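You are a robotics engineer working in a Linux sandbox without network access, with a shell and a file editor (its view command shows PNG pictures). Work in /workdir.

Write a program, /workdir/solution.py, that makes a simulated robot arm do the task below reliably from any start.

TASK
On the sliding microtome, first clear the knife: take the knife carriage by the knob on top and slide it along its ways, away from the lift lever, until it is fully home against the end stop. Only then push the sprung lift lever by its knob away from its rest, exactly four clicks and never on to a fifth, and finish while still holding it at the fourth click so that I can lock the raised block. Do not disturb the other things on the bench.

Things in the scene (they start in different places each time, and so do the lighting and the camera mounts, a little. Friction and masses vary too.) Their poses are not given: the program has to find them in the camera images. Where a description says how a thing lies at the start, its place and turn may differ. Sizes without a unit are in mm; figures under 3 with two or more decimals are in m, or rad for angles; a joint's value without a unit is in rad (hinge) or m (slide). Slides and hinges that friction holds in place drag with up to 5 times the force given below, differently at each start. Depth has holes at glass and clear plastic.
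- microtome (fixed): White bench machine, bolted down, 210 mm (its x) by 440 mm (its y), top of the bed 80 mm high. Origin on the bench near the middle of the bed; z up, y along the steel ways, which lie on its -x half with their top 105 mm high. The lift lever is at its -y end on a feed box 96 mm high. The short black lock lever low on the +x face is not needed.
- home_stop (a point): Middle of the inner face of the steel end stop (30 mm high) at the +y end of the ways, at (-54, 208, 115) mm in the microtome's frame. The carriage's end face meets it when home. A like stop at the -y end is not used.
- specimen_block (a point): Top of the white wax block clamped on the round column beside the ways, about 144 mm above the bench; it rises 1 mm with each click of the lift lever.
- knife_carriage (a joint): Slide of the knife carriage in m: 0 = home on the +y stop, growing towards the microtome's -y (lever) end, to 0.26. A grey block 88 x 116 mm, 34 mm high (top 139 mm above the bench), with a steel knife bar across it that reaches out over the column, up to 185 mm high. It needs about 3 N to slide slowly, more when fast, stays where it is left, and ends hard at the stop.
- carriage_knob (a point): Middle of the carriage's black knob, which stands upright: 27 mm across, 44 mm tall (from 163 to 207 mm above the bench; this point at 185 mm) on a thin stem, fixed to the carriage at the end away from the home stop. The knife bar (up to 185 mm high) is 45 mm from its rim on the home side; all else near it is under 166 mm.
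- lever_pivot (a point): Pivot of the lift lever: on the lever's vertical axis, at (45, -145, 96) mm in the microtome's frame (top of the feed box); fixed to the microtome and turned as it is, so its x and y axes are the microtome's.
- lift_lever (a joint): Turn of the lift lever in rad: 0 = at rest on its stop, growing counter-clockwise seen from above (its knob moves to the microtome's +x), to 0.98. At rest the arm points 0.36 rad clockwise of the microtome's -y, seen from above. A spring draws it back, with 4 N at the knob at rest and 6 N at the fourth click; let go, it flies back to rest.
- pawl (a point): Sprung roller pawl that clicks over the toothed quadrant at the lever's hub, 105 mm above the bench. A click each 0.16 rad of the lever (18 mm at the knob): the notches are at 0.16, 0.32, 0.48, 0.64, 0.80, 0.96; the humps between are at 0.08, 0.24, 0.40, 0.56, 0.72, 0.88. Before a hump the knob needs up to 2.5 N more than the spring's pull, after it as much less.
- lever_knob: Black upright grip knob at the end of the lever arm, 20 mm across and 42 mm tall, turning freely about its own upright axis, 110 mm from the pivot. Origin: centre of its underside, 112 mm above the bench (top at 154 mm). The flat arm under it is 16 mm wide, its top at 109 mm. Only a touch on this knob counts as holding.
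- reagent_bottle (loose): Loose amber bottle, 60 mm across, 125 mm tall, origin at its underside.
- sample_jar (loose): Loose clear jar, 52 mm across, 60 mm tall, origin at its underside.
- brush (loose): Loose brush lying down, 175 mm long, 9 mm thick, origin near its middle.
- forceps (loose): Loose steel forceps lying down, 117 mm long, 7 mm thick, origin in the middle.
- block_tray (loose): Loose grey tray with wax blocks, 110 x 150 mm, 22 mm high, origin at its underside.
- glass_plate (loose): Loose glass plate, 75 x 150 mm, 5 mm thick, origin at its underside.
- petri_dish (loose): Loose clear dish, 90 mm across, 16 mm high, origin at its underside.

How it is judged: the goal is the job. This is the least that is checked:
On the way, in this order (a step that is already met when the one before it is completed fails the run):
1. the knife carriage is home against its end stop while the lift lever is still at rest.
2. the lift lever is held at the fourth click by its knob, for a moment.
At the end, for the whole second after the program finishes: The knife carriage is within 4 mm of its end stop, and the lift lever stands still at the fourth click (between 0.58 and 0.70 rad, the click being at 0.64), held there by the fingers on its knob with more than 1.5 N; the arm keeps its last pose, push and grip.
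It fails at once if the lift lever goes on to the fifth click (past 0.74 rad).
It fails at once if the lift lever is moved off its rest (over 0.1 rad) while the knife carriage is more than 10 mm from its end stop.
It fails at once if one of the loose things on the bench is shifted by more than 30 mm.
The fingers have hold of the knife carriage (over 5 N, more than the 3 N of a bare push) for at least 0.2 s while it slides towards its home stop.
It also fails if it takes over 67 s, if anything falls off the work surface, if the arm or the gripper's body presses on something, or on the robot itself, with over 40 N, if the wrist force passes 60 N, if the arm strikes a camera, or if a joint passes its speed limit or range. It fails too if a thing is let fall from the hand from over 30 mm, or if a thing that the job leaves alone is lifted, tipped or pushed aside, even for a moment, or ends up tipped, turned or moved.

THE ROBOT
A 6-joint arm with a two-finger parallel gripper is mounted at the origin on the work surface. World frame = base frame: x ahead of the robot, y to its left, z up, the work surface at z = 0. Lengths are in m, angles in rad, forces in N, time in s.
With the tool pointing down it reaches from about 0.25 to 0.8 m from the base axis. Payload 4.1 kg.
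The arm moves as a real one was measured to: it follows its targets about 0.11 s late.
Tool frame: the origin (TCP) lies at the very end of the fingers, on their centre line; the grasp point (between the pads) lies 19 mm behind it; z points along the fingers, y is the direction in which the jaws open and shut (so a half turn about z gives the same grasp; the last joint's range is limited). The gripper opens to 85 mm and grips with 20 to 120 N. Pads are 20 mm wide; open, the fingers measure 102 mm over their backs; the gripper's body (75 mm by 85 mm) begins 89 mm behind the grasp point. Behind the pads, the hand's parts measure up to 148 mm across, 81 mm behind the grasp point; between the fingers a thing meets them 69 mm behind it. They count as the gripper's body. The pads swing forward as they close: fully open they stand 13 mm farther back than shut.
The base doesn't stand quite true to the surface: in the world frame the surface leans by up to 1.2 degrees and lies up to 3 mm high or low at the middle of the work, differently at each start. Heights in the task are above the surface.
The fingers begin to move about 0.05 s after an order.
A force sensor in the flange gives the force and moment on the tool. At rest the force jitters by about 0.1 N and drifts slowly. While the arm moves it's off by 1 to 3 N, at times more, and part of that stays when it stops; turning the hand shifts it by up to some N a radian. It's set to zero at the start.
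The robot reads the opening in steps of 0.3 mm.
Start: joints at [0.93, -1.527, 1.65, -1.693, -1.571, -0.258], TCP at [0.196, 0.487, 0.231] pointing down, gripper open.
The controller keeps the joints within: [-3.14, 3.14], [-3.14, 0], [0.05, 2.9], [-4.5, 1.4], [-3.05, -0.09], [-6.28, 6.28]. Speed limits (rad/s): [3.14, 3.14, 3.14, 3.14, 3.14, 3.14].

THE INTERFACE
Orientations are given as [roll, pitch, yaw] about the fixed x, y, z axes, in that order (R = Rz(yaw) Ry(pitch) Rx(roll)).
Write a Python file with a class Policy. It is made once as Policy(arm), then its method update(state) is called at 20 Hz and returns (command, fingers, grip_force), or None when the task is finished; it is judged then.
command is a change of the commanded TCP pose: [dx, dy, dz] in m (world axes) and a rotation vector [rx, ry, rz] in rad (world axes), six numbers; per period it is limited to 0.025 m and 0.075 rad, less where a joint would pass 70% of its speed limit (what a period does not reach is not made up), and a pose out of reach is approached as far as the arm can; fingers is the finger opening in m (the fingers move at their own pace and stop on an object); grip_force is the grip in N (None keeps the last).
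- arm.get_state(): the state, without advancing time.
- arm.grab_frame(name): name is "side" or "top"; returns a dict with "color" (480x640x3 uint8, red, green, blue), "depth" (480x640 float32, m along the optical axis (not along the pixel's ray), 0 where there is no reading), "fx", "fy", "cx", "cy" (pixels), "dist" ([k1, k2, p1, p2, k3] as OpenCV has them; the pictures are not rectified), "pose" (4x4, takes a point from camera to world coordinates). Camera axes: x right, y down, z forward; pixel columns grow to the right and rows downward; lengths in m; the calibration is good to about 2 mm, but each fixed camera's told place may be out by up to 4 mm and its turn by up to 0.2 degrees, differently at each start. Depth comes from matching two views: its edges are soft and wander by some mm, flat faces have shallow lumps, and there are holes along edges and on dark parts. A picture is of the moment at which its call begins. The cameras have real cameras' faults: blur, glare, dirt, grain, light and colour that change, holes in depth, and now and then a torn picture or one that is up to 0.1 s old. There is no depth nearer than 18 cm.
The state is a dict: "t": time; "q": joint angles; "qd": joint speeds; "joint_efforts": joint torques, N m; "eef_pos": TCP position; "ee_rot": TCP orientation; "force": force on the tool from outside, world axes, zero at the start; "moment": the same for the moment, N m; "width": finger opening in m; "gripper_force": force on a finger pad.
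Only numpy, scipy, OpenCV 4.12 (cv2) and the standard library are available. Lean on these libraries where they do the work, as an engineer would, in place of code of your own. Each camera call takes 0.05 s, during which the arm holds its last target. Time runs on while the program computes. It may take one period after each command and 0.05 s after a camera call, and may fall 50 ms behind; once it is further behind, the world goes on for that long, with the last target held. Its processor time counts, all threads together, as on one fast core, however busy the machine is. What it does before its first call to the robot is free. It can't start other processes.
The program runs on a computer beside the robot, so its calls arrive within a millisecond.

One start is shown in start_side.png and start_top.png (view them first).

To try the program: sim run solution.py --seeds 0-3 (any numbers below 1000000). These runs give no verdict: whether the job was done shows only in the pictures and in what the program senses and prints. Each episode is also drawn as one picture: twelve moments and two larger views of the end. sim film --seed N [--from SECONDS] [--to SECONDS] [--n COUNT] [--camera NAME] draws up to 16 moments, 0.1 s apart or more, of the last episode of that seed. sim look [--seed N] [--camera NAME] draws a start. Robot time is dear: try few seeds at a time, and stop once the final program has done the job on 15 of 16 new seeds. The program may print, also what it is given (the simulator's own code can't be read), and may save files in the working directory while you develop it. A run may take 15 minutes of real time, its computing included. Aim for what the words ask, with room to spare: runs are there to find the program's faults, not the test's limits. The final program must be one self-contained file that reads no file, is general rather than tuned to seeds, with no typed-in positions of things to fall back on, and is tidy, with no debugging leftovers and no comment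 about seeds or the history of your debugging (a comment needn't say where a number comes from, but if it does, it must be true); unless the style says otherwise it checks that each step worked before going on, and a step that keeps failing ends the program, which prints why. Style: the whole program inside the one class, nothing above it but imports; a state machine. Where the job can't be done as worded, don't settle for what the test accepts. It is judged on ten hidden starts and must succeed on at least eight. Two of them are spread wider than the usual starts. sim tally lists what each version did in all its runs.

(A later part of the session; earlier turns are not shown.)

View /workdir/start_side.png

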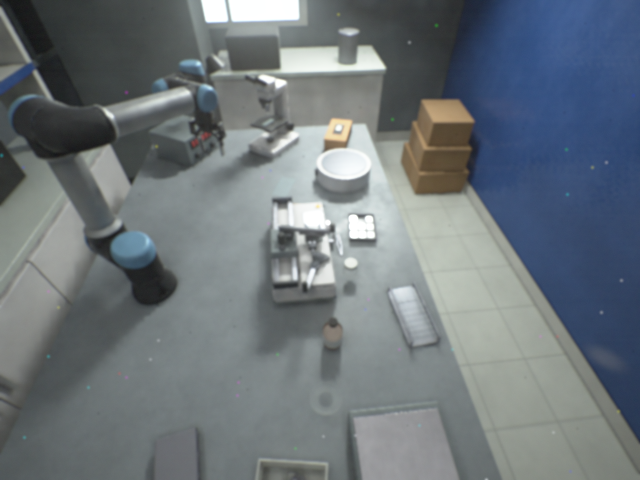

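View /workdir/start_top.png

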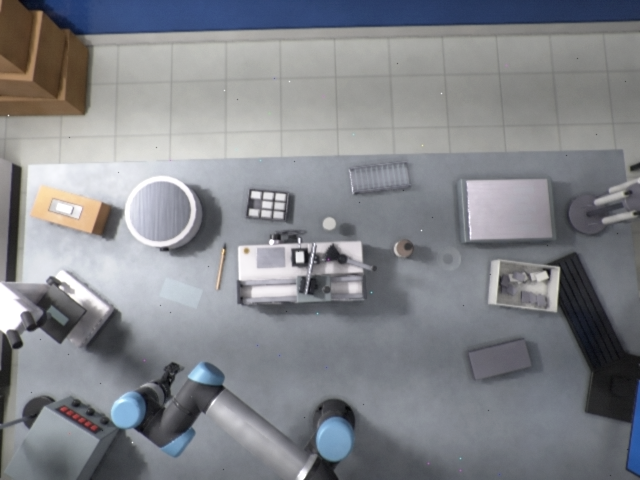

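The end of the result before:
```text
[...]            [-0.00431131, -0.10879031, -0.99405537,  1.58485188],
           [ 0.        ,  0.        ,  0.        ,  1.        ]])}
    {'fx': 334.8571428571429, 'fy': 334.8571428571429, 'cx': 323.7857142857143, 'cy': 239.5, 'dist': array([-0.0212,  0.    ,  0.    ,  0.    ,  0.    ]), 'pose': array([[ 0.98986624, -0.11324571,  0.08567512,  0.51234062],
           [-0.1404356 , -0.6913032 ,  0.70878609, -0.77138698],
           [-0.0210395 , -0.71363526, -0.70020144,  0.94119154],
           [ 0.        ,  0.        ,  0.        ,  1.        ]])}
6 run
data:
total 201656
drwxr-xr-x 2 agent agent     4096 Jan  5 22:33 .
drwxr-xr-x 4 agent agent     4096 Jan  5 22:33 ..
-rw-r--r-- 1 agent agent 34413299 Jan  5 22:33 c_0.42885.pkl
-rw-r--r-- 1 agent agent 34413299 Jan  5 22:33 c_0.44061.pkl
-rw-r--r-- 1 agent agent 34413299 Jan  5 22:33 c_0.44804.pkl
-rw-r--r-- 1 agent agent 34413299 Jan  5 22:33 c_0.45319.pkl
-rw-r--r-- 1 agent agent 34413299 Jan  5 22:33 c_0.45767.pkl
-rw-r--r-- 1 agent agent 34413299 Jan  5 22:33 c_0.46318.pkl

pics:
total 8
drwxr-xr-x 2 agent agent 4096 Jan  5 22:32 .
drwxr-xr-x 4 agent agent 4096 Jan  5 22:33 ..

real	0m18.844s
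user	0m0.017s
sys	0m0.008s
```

```bash
cd /workdir; cat > v1.py <<'E'
import numpy as np, pickle, glob, cv2
def cloud(f,d):
    u,v=np.meshgrid(np.arange(640.),np.arange(480.))
    K=np.array([[f['fx'],0,f['cx']],[0,f['fy'],f['cy']],[0,0,1]])
    n=cv2.undistortPoints(np.stack([u,v],-1).reshape(-1,1,2),K,f['dist']).reshape(480,640,2)
    P=np.dstack([n*d[...,None],d])
    return P@f['pose'][:3,:3].T+f['pose'][:3,3]
if __name__=='__main__':
  for cam,(x0,y0) in (('top',(210,200)),('side',(225,175))):
    rows=[]
    for p in sorted(glob.glob('data/c_*')):
        F,st=pickle.load(open(p,'rb'))
        fs=F[cam]
        c=np.median([f['color'] for f in fs],0).astype(np.uint8)[...,::-1]
        D=np.array([f['depth'] for f in fs]); D[D==0]=np.nan
        d=np.nanmedian(D,0)
        P=cloud(fs[0],d)
        h=cv2.applyColorMap(np.clip(np.nan_to_num(P[...,2]+.01)/.23*255,0,255).astype(np.uint8),cv2.COLORMAP_TURBO); h[np.isnan(d)]=0
        s=np.s_[y0:y0+150,x0:x0+200]
        rows.append(np.hstack([cv2.resize(c[s],None,fx=4,fy=4,interpolation=cv2.INTER_CUBIC),cv2.resize(h[s],None,fx=4,fy=4,interpolation=cv2.INTER_NEAREST)]))
    cv2.imwrite(f'pics/{cam}A.png',np.vstack(rows[:3]));cv2.imwrite(f'pics/{cam}B.png',np.vstack(rows[3:6]))
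E
python3 -W ignore v1.py
```

View /workdir/pics/topA.png

View /workdir/pics/sideA.png

View /workdir/pics/topB.png

View /workdir/pics/sideB.png

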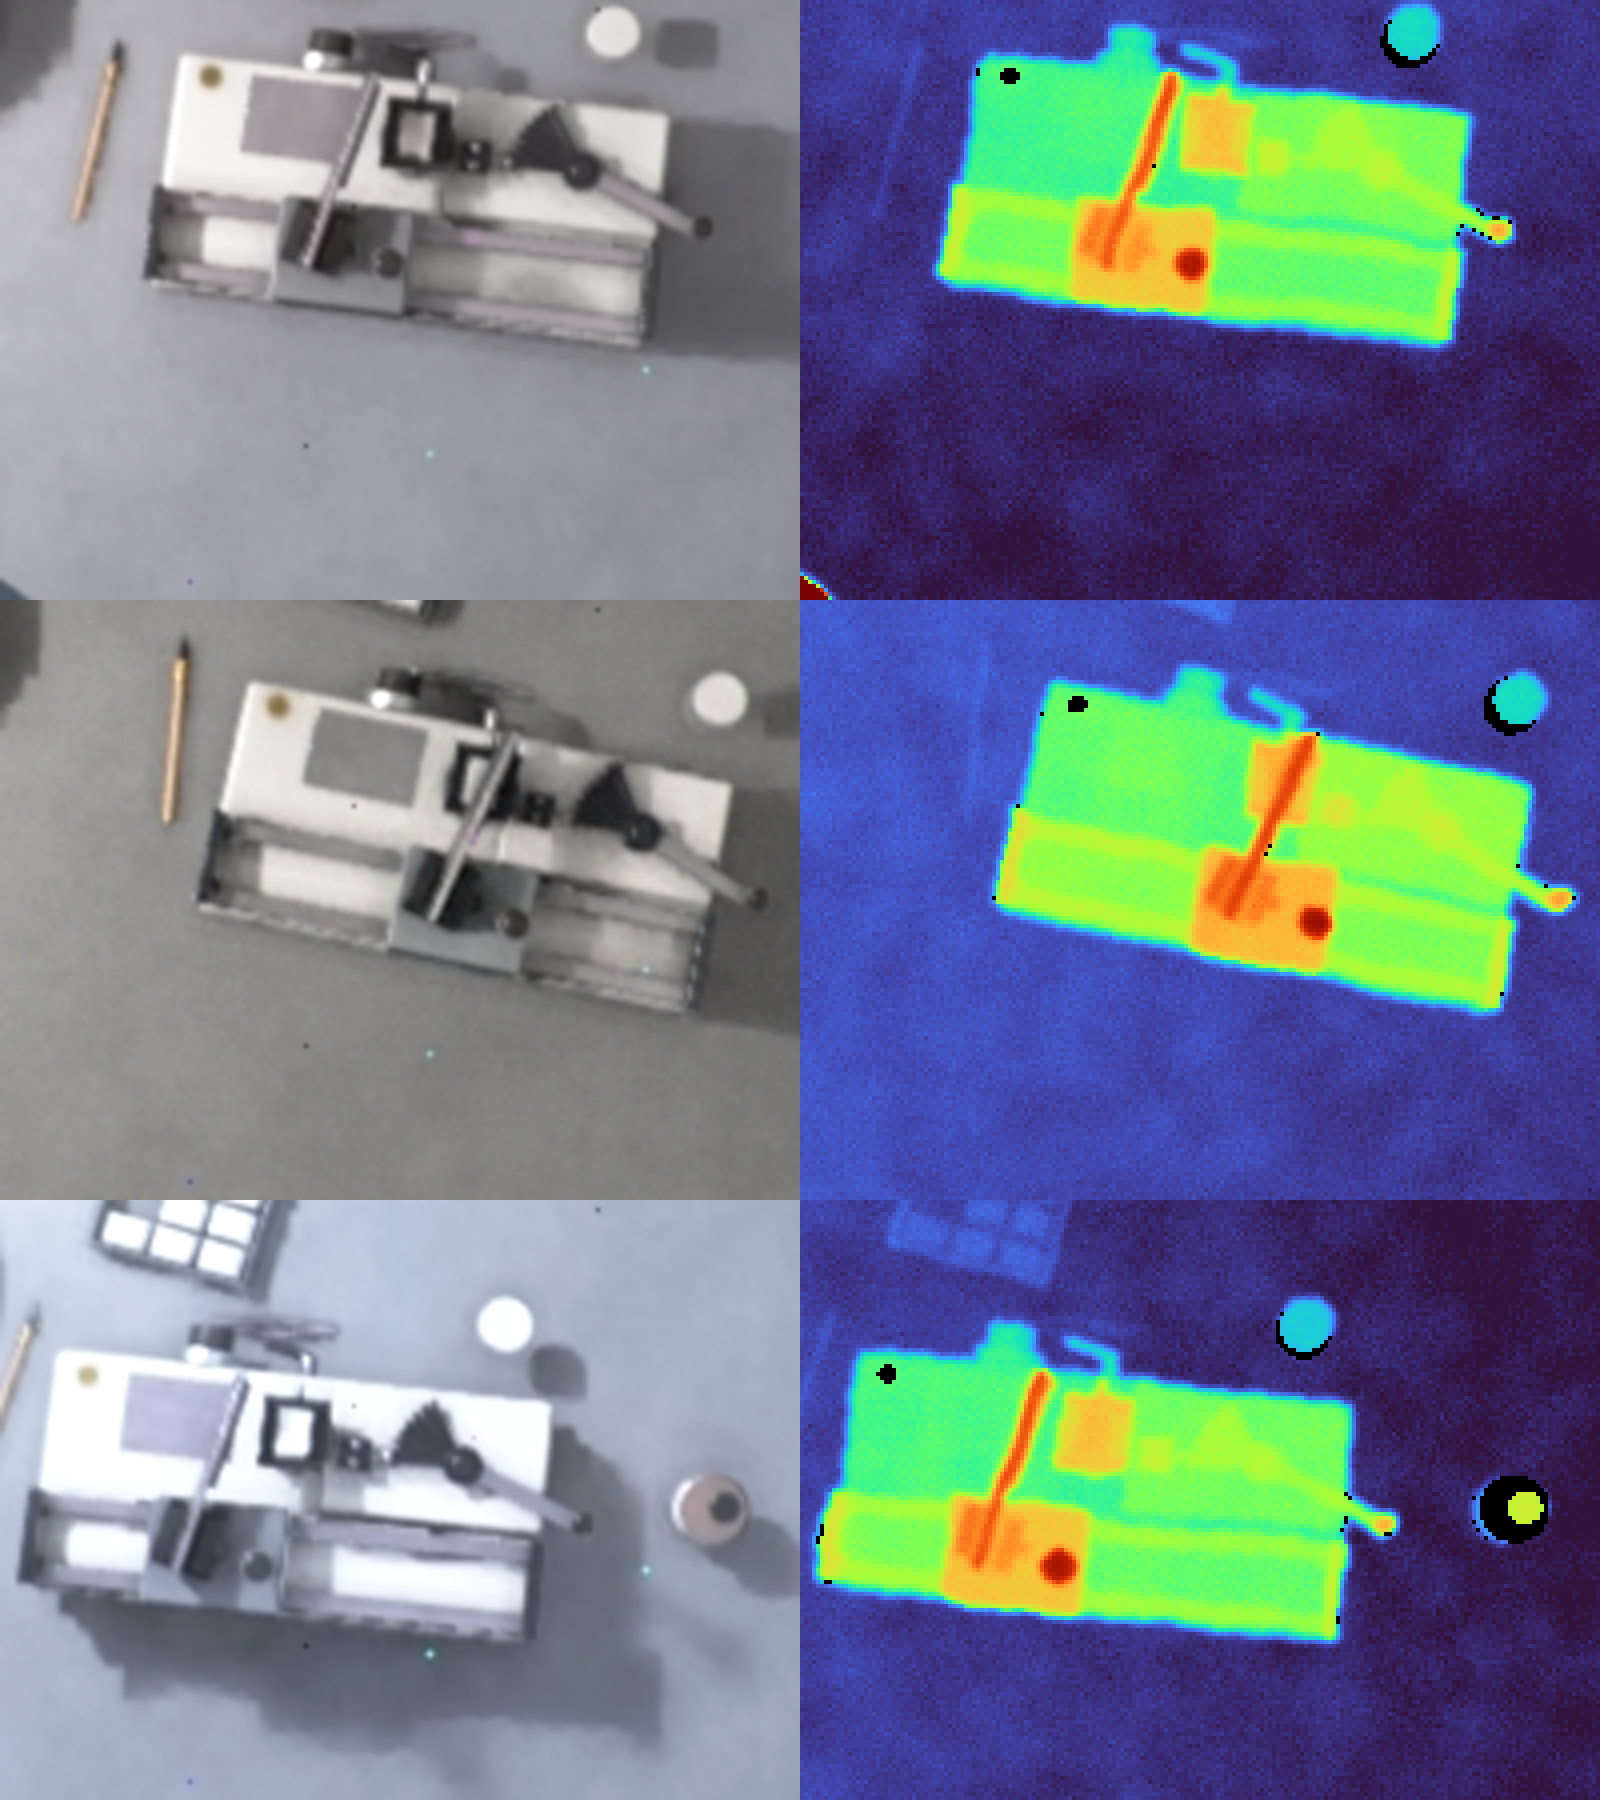

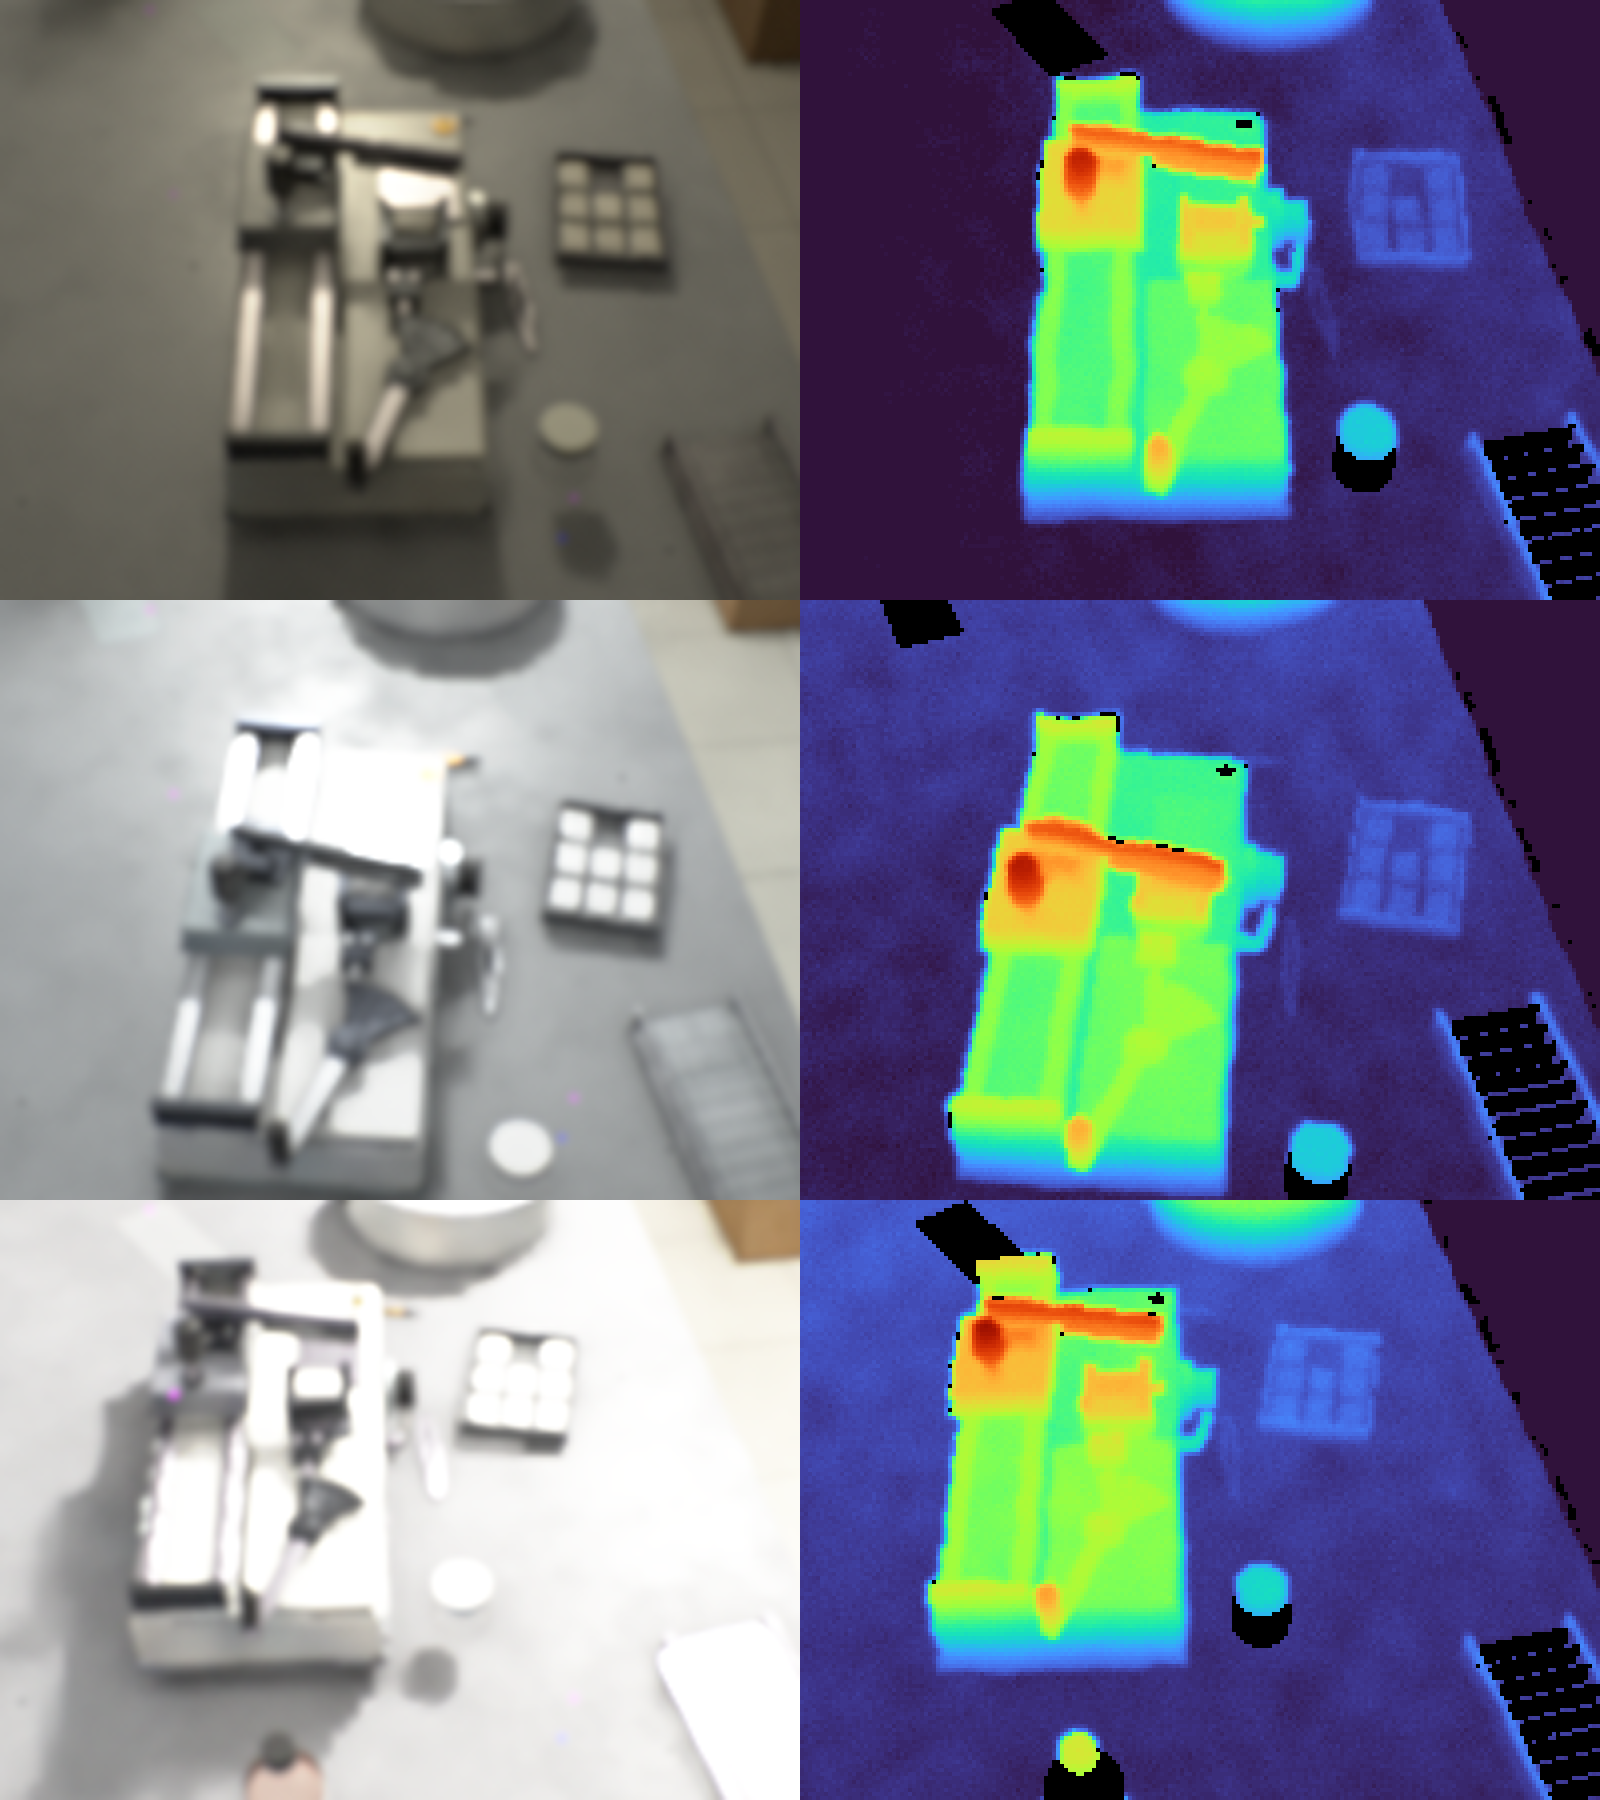

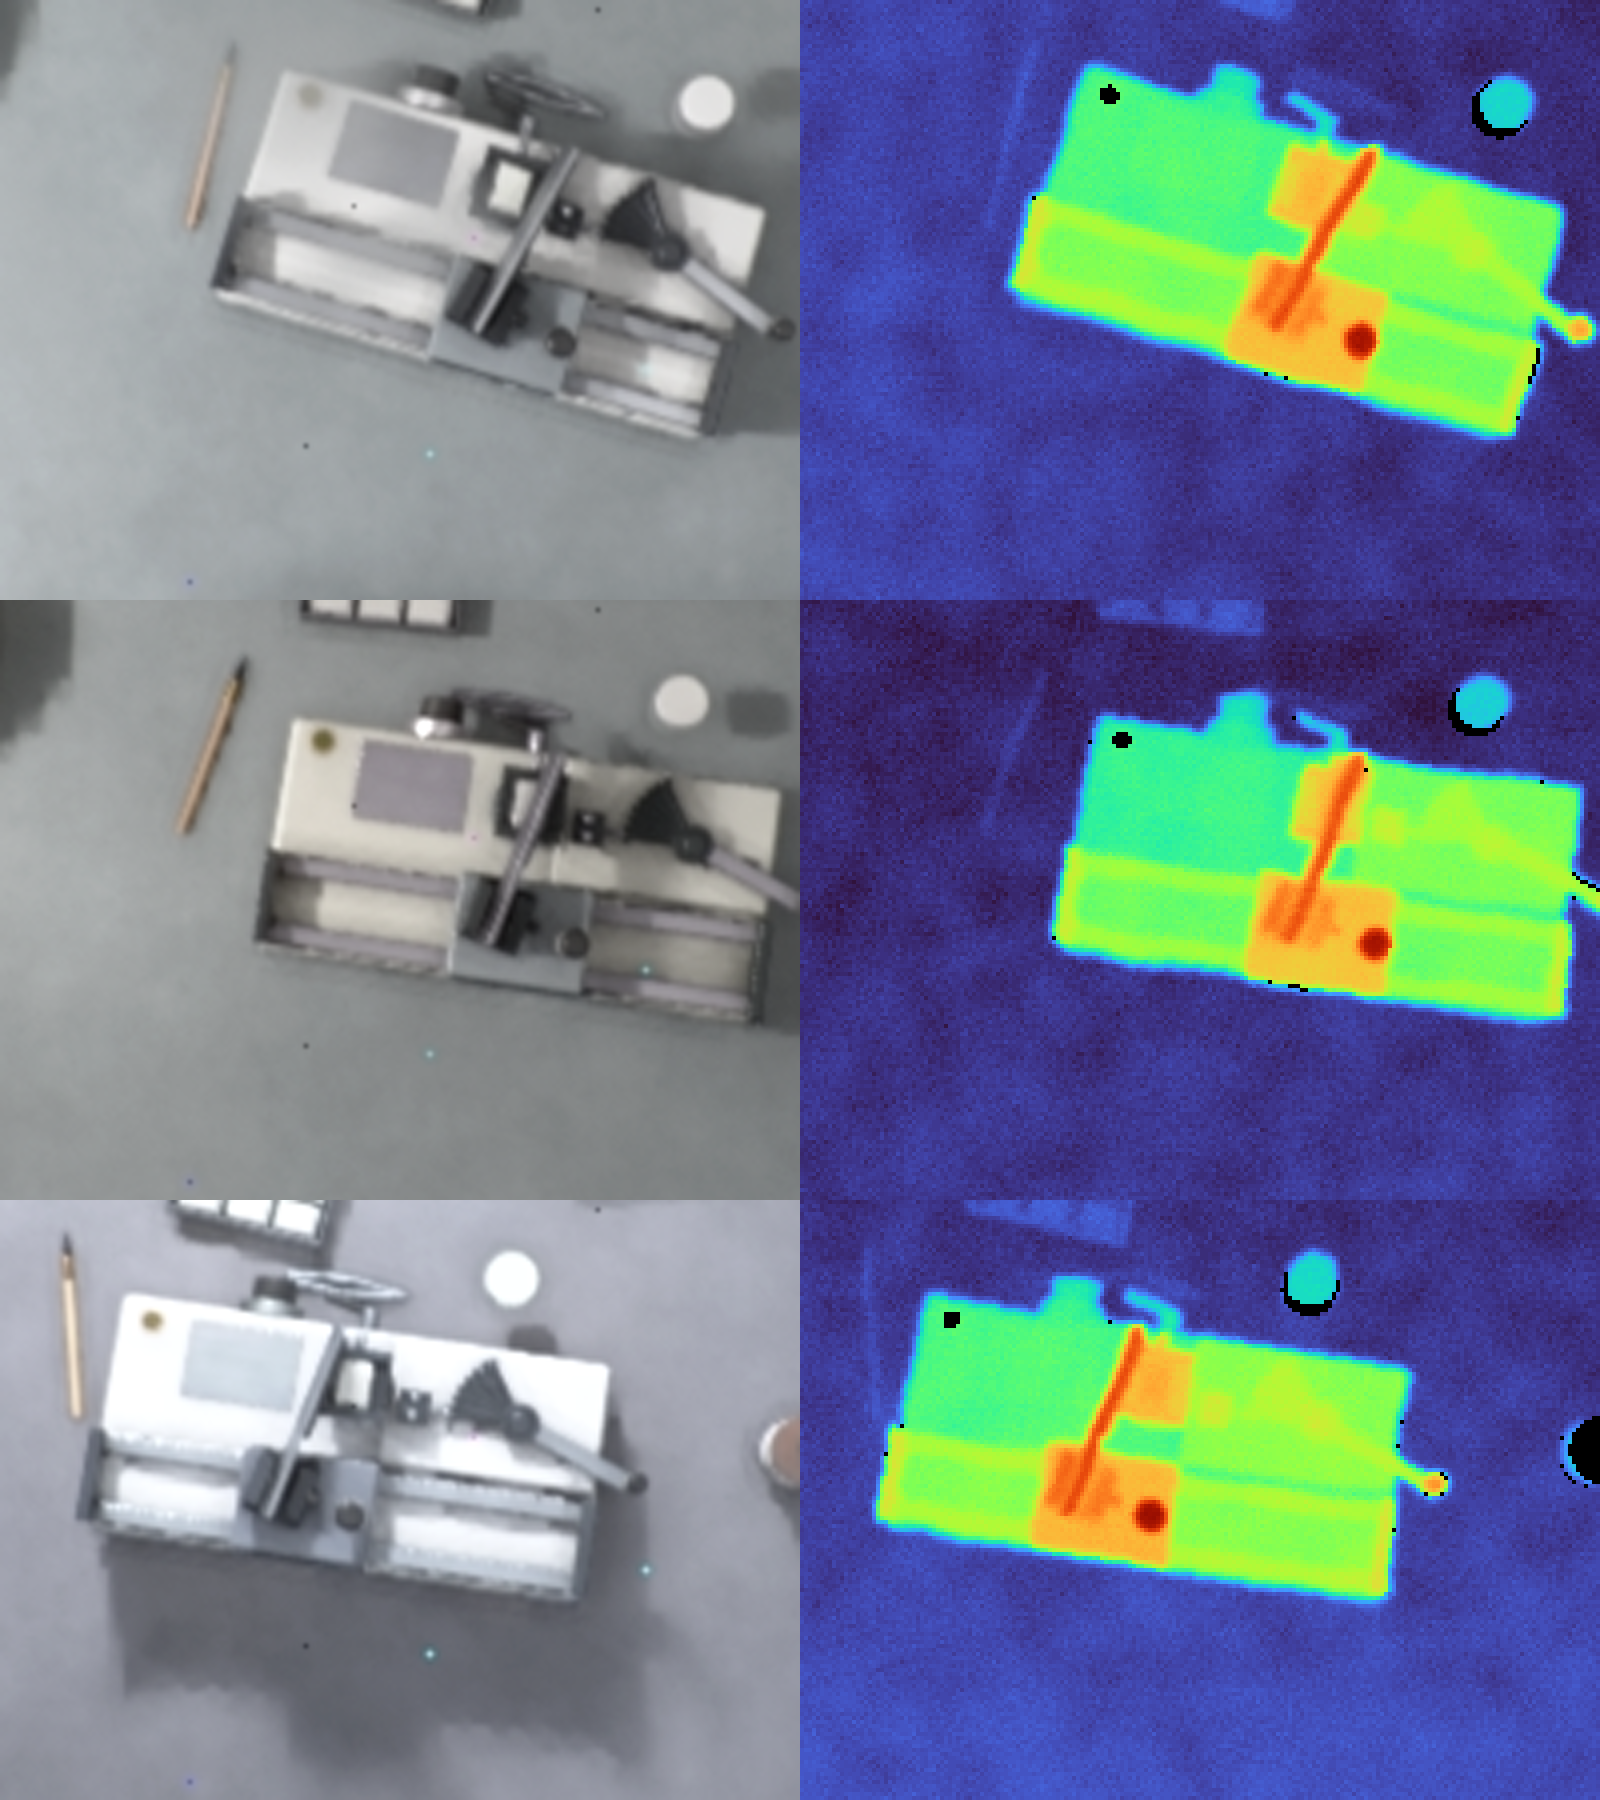

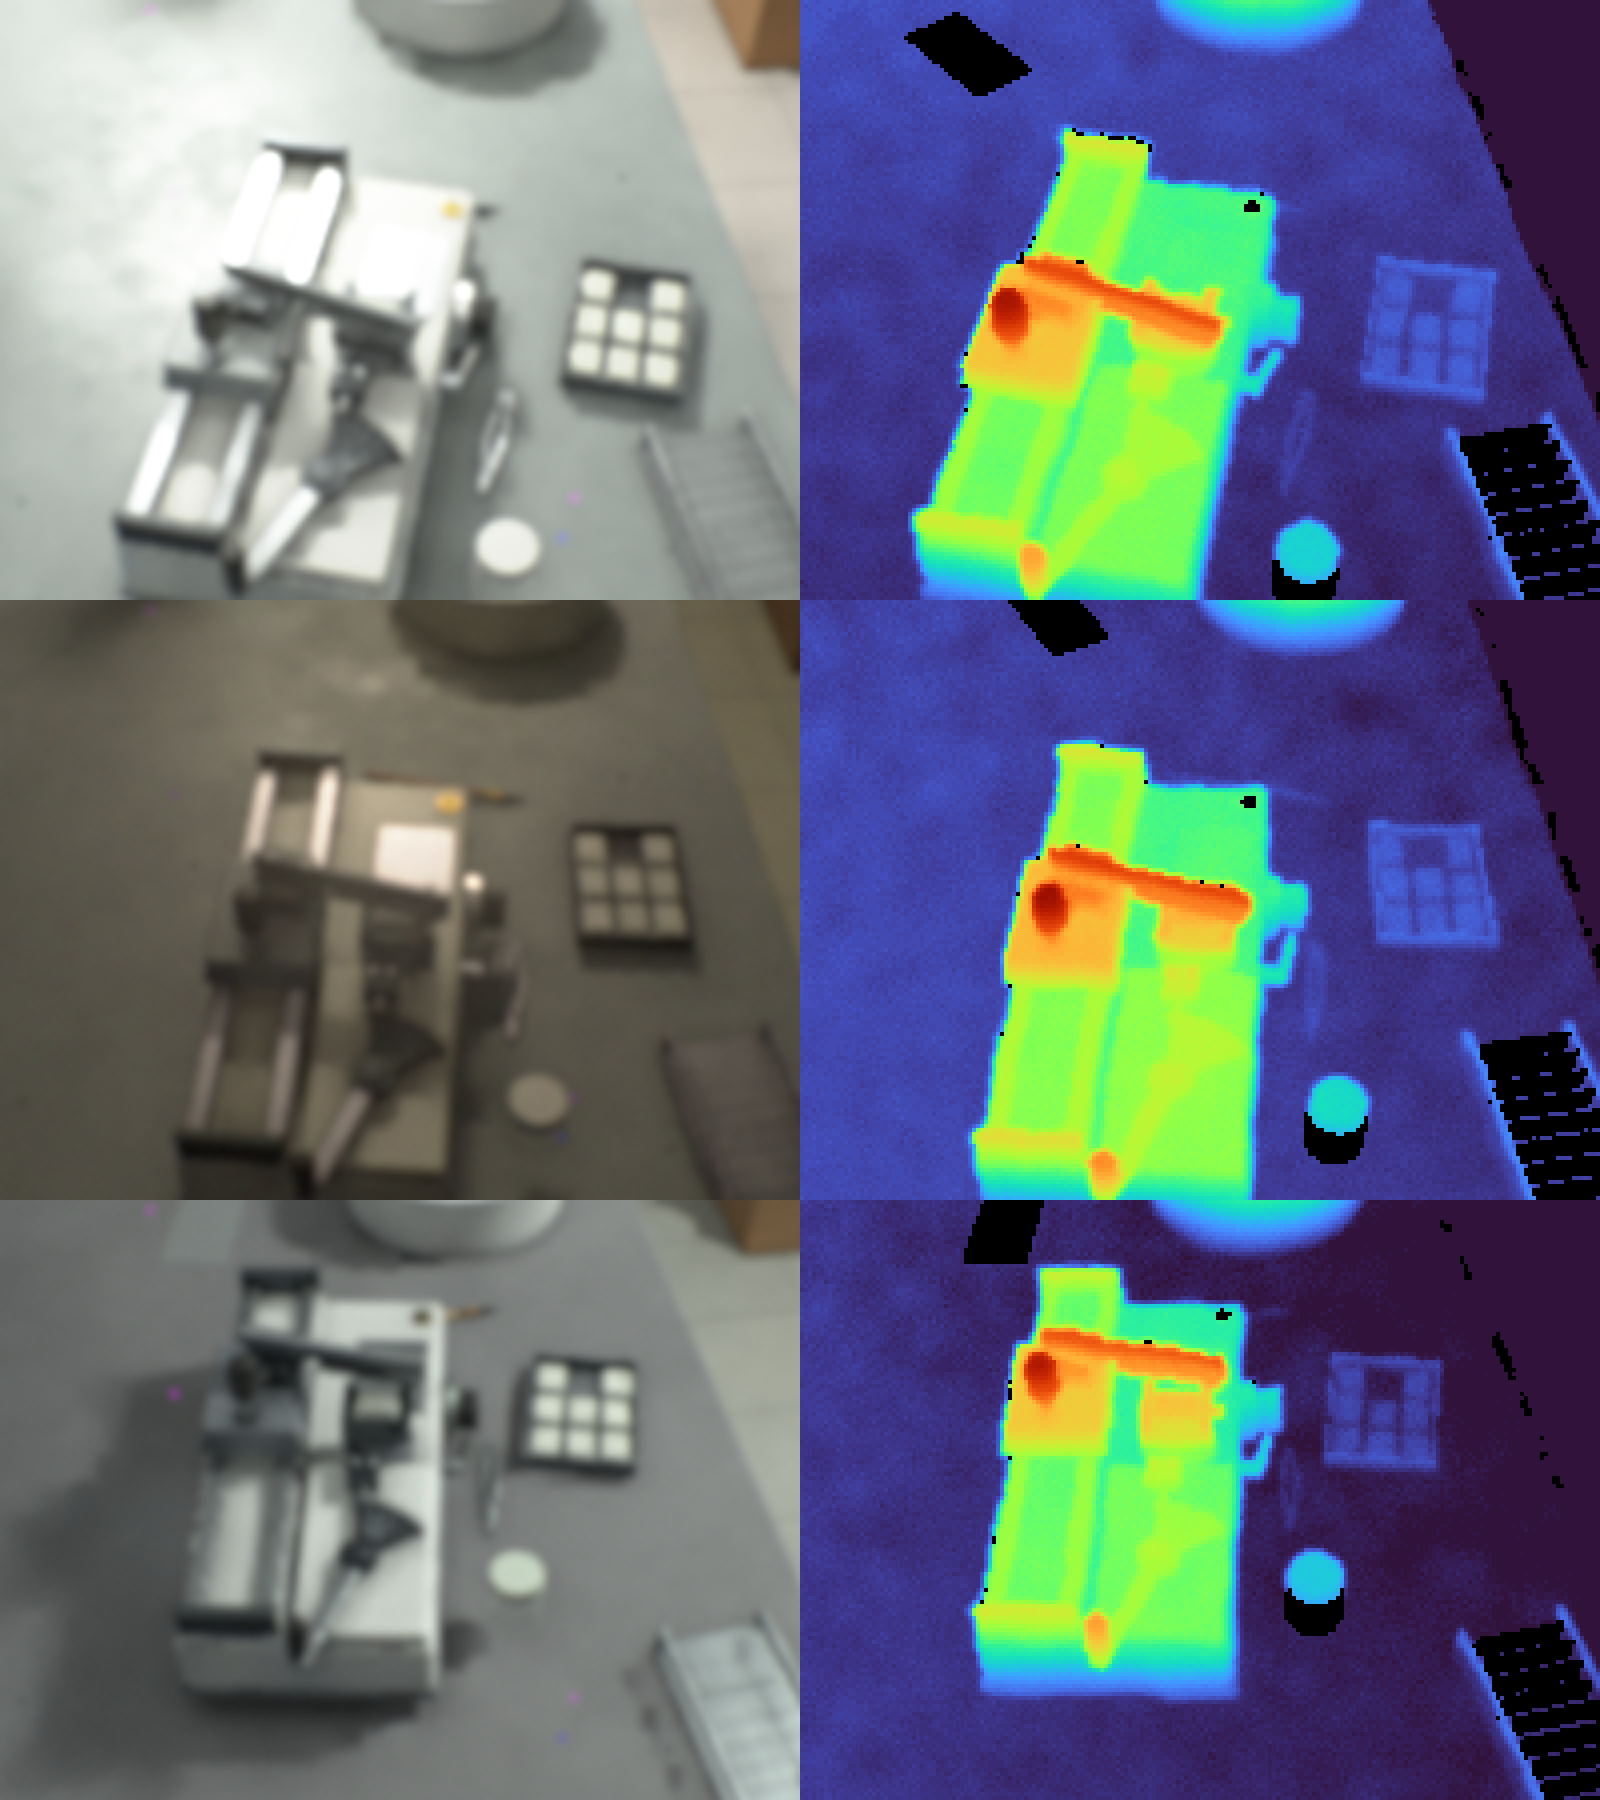

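```bash
cd /workdir; cat > v2.py <<'E'
import numpy as np, pickle, glob, cv2, time
from v1 import cloud
from scipy import ndimage, optimize
def plane(P):
    p=P[::3,::3].reshape(-1,3); p=p[np.isfinite(p[:,2])]
    r=np.hypot(p[:,0],p[:,1]); p=p[(r>.2)&(r<.9)&(p[:,0]>0)&(abs(p[:,2])<.035)]
    A=np.c_[p[:,:2],np.ones(len(p))]; k=np.ones(len(p),bool)
    for tol in (.015,.008,.005,.005):
        c=np.linalg.lstsq(A[k],p[k,2],rcond=None)[0]; k=abs(A@c-p[:,2])<tol
    return c
ims=[]
for p in sorted(glob.glob('data/c_*')):
    F,st=pickle.load(open(p,'rb'))
    for cam in ('top','side'):
        fs=F[cam];D=np.array([f['depth'] for f in fs]); D[D==0]=np.nan
        P=cloud(fs[0],np.nanmedian(D,0)); c=plane(P)
        h=P[...,2]-P[...,:2]@c[:2]-c[2]
        m=(h>.19)&(h<.22)&(abs(P[...,0]-.55)<.2)&(abs(P[...,1])<.25)
        print(cam,np.degrees(c[:2]).round(2),'z mid %.1f'%(1000*(c[0]*.55+c[2])),'knob',(1000*P[m].mean(0)).round(1),m.sum(),'top %.1f'%(1000*h[m].max()))
        if cam=='top':
            m=cv2.morphologyEx(((h>.07)&(abs(P[...,0]-.55)<.2)&(abs(P[...,1])<.33)).astype(np.uint8),cv2.MORPH_CLOSE,np.ones((7,7)))
            m=cv2.morphologyEx(m,cv2.MORPH_OPEN,cv2.getStructuringElement(2,(41,41)))>0
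            m&=h>.07
            (cx,cy),(w,l),a=cv2.minAreaRect(P[m][:,:2].astype(np.float32))
            if w>l: w,l,a=l,w,a-90
            print('  rect',cx,cy,w,l,a); a=np.radians(a)
            Y,X=np.meshgrid(np.arange(-.28,.24,.0007),np.arange(-.13,.15,.0007))
            wx=cx+np.cos(a)*X-np.sin(a)*Y; wy=cy+np.sin(a)*X+np.cos(a)*Y
            from scipy.interpolate import griddata
            k=np.isfinite(h)&(np.hypot(P[...,0]-cx,P[...,1]-cy)<.35)
            H=griddata(P[k][:,:2],h[k],(wx,wy))
            im=cv2.applyColorMap(np.clip(np.nan_to_num(H-.06)/.15*255,0,255).astype(np.uint8),cv2.COLORMAP_TURBO)
            for x,y in((45,-145),(6.2,-248),(-54,208),(-54,-208),(-105,-220),(105,-220),(105,220),(-105,220),(0,0)):
                cv2.drawMarker(im,(int((y+280)/.7),int((x+130)/.7)),(255,255,255))
            cv2.line(im,(0,int(76/.7)),(800,int(76/.7)),(255,255,255))
            ims.append(im)
cv2.imwrite('pics/o.png',np.hstack([np.vstack(ims[:3]),np.vstack(ims[3:6])]))
E
python3 -W ignore v2.py
```

View /workdir/pics/o.png

```text
top [1.11 0.2 ] z mid -1.7 knob [509.6  81.6 199.5] 33 top 210.2
  rect 0.5777503848075867 0.06718765199184418 0.21738344430923462 0.44438838958740234 -5.977806091308594
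side [1.15 0.1 ] z mid -7.6 knob [514.   84.7 191.6] 46 top 208.4
top [0.35 0.77] z mid 6.8 knob [485.3 -43.3 206.3] 30 top 206.6
  rect 0.5547714233398438 -0.01329532265663147 0.21123431622982025 0.442914217710495 -12.709335327148438
side [0.37 0.84] z mid -2.9 knob [486.5 -45.7 196.5] 51 top 207.9
top [-0.1   1.04] z mid -2.9 knob [443.1 167.8 201.9] 40 top 208.3
  rect 0.5037646889686584 0.12994727492332458 0.21588927507400513 0.4057627022266388 -5.867454528808594
side [0.02 1.08] z mid 1.0 knob [443.1 161.9 202.8] 34 top 207.0
top [-0.02  0.69] z mid 1.9 knob [472.3 -76.2 202.6] 37 top 209.0
  rect 0.5507107377052307 -0.028615400195121765 0.21102812886238098 0.44362691044807434 -17.829559326171875
side [-0.21  0.74] z mid 0.7 knob [467.3 -80.5 200.3] 61 top 207.8
top [-0.66 -0.12] z mid -1.3 knob [475.8 -69.1 202.7] 32 top 209.7
  rect 0.5444307327270508 -0.03418748080730438 0.2134343385696411 0.4415518045425415 -8.125167846679688
side [-0.79 -0.16] z mid 3.6 knob [475.  -78.6 205. ] 49 top 206.9
top [-1.05  0.08] z mid 4.4 knob [490.3 106.  206.3] 34 top 206.7
  rect 0.5531148910522461 0.11104577779769897 0.20849937200546265 0.43989866971969604 -10.900962829589844
side [-1.05 -0.13] z mid -3.1 knob [497.   99.  197.3] 45 top 207.9
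```

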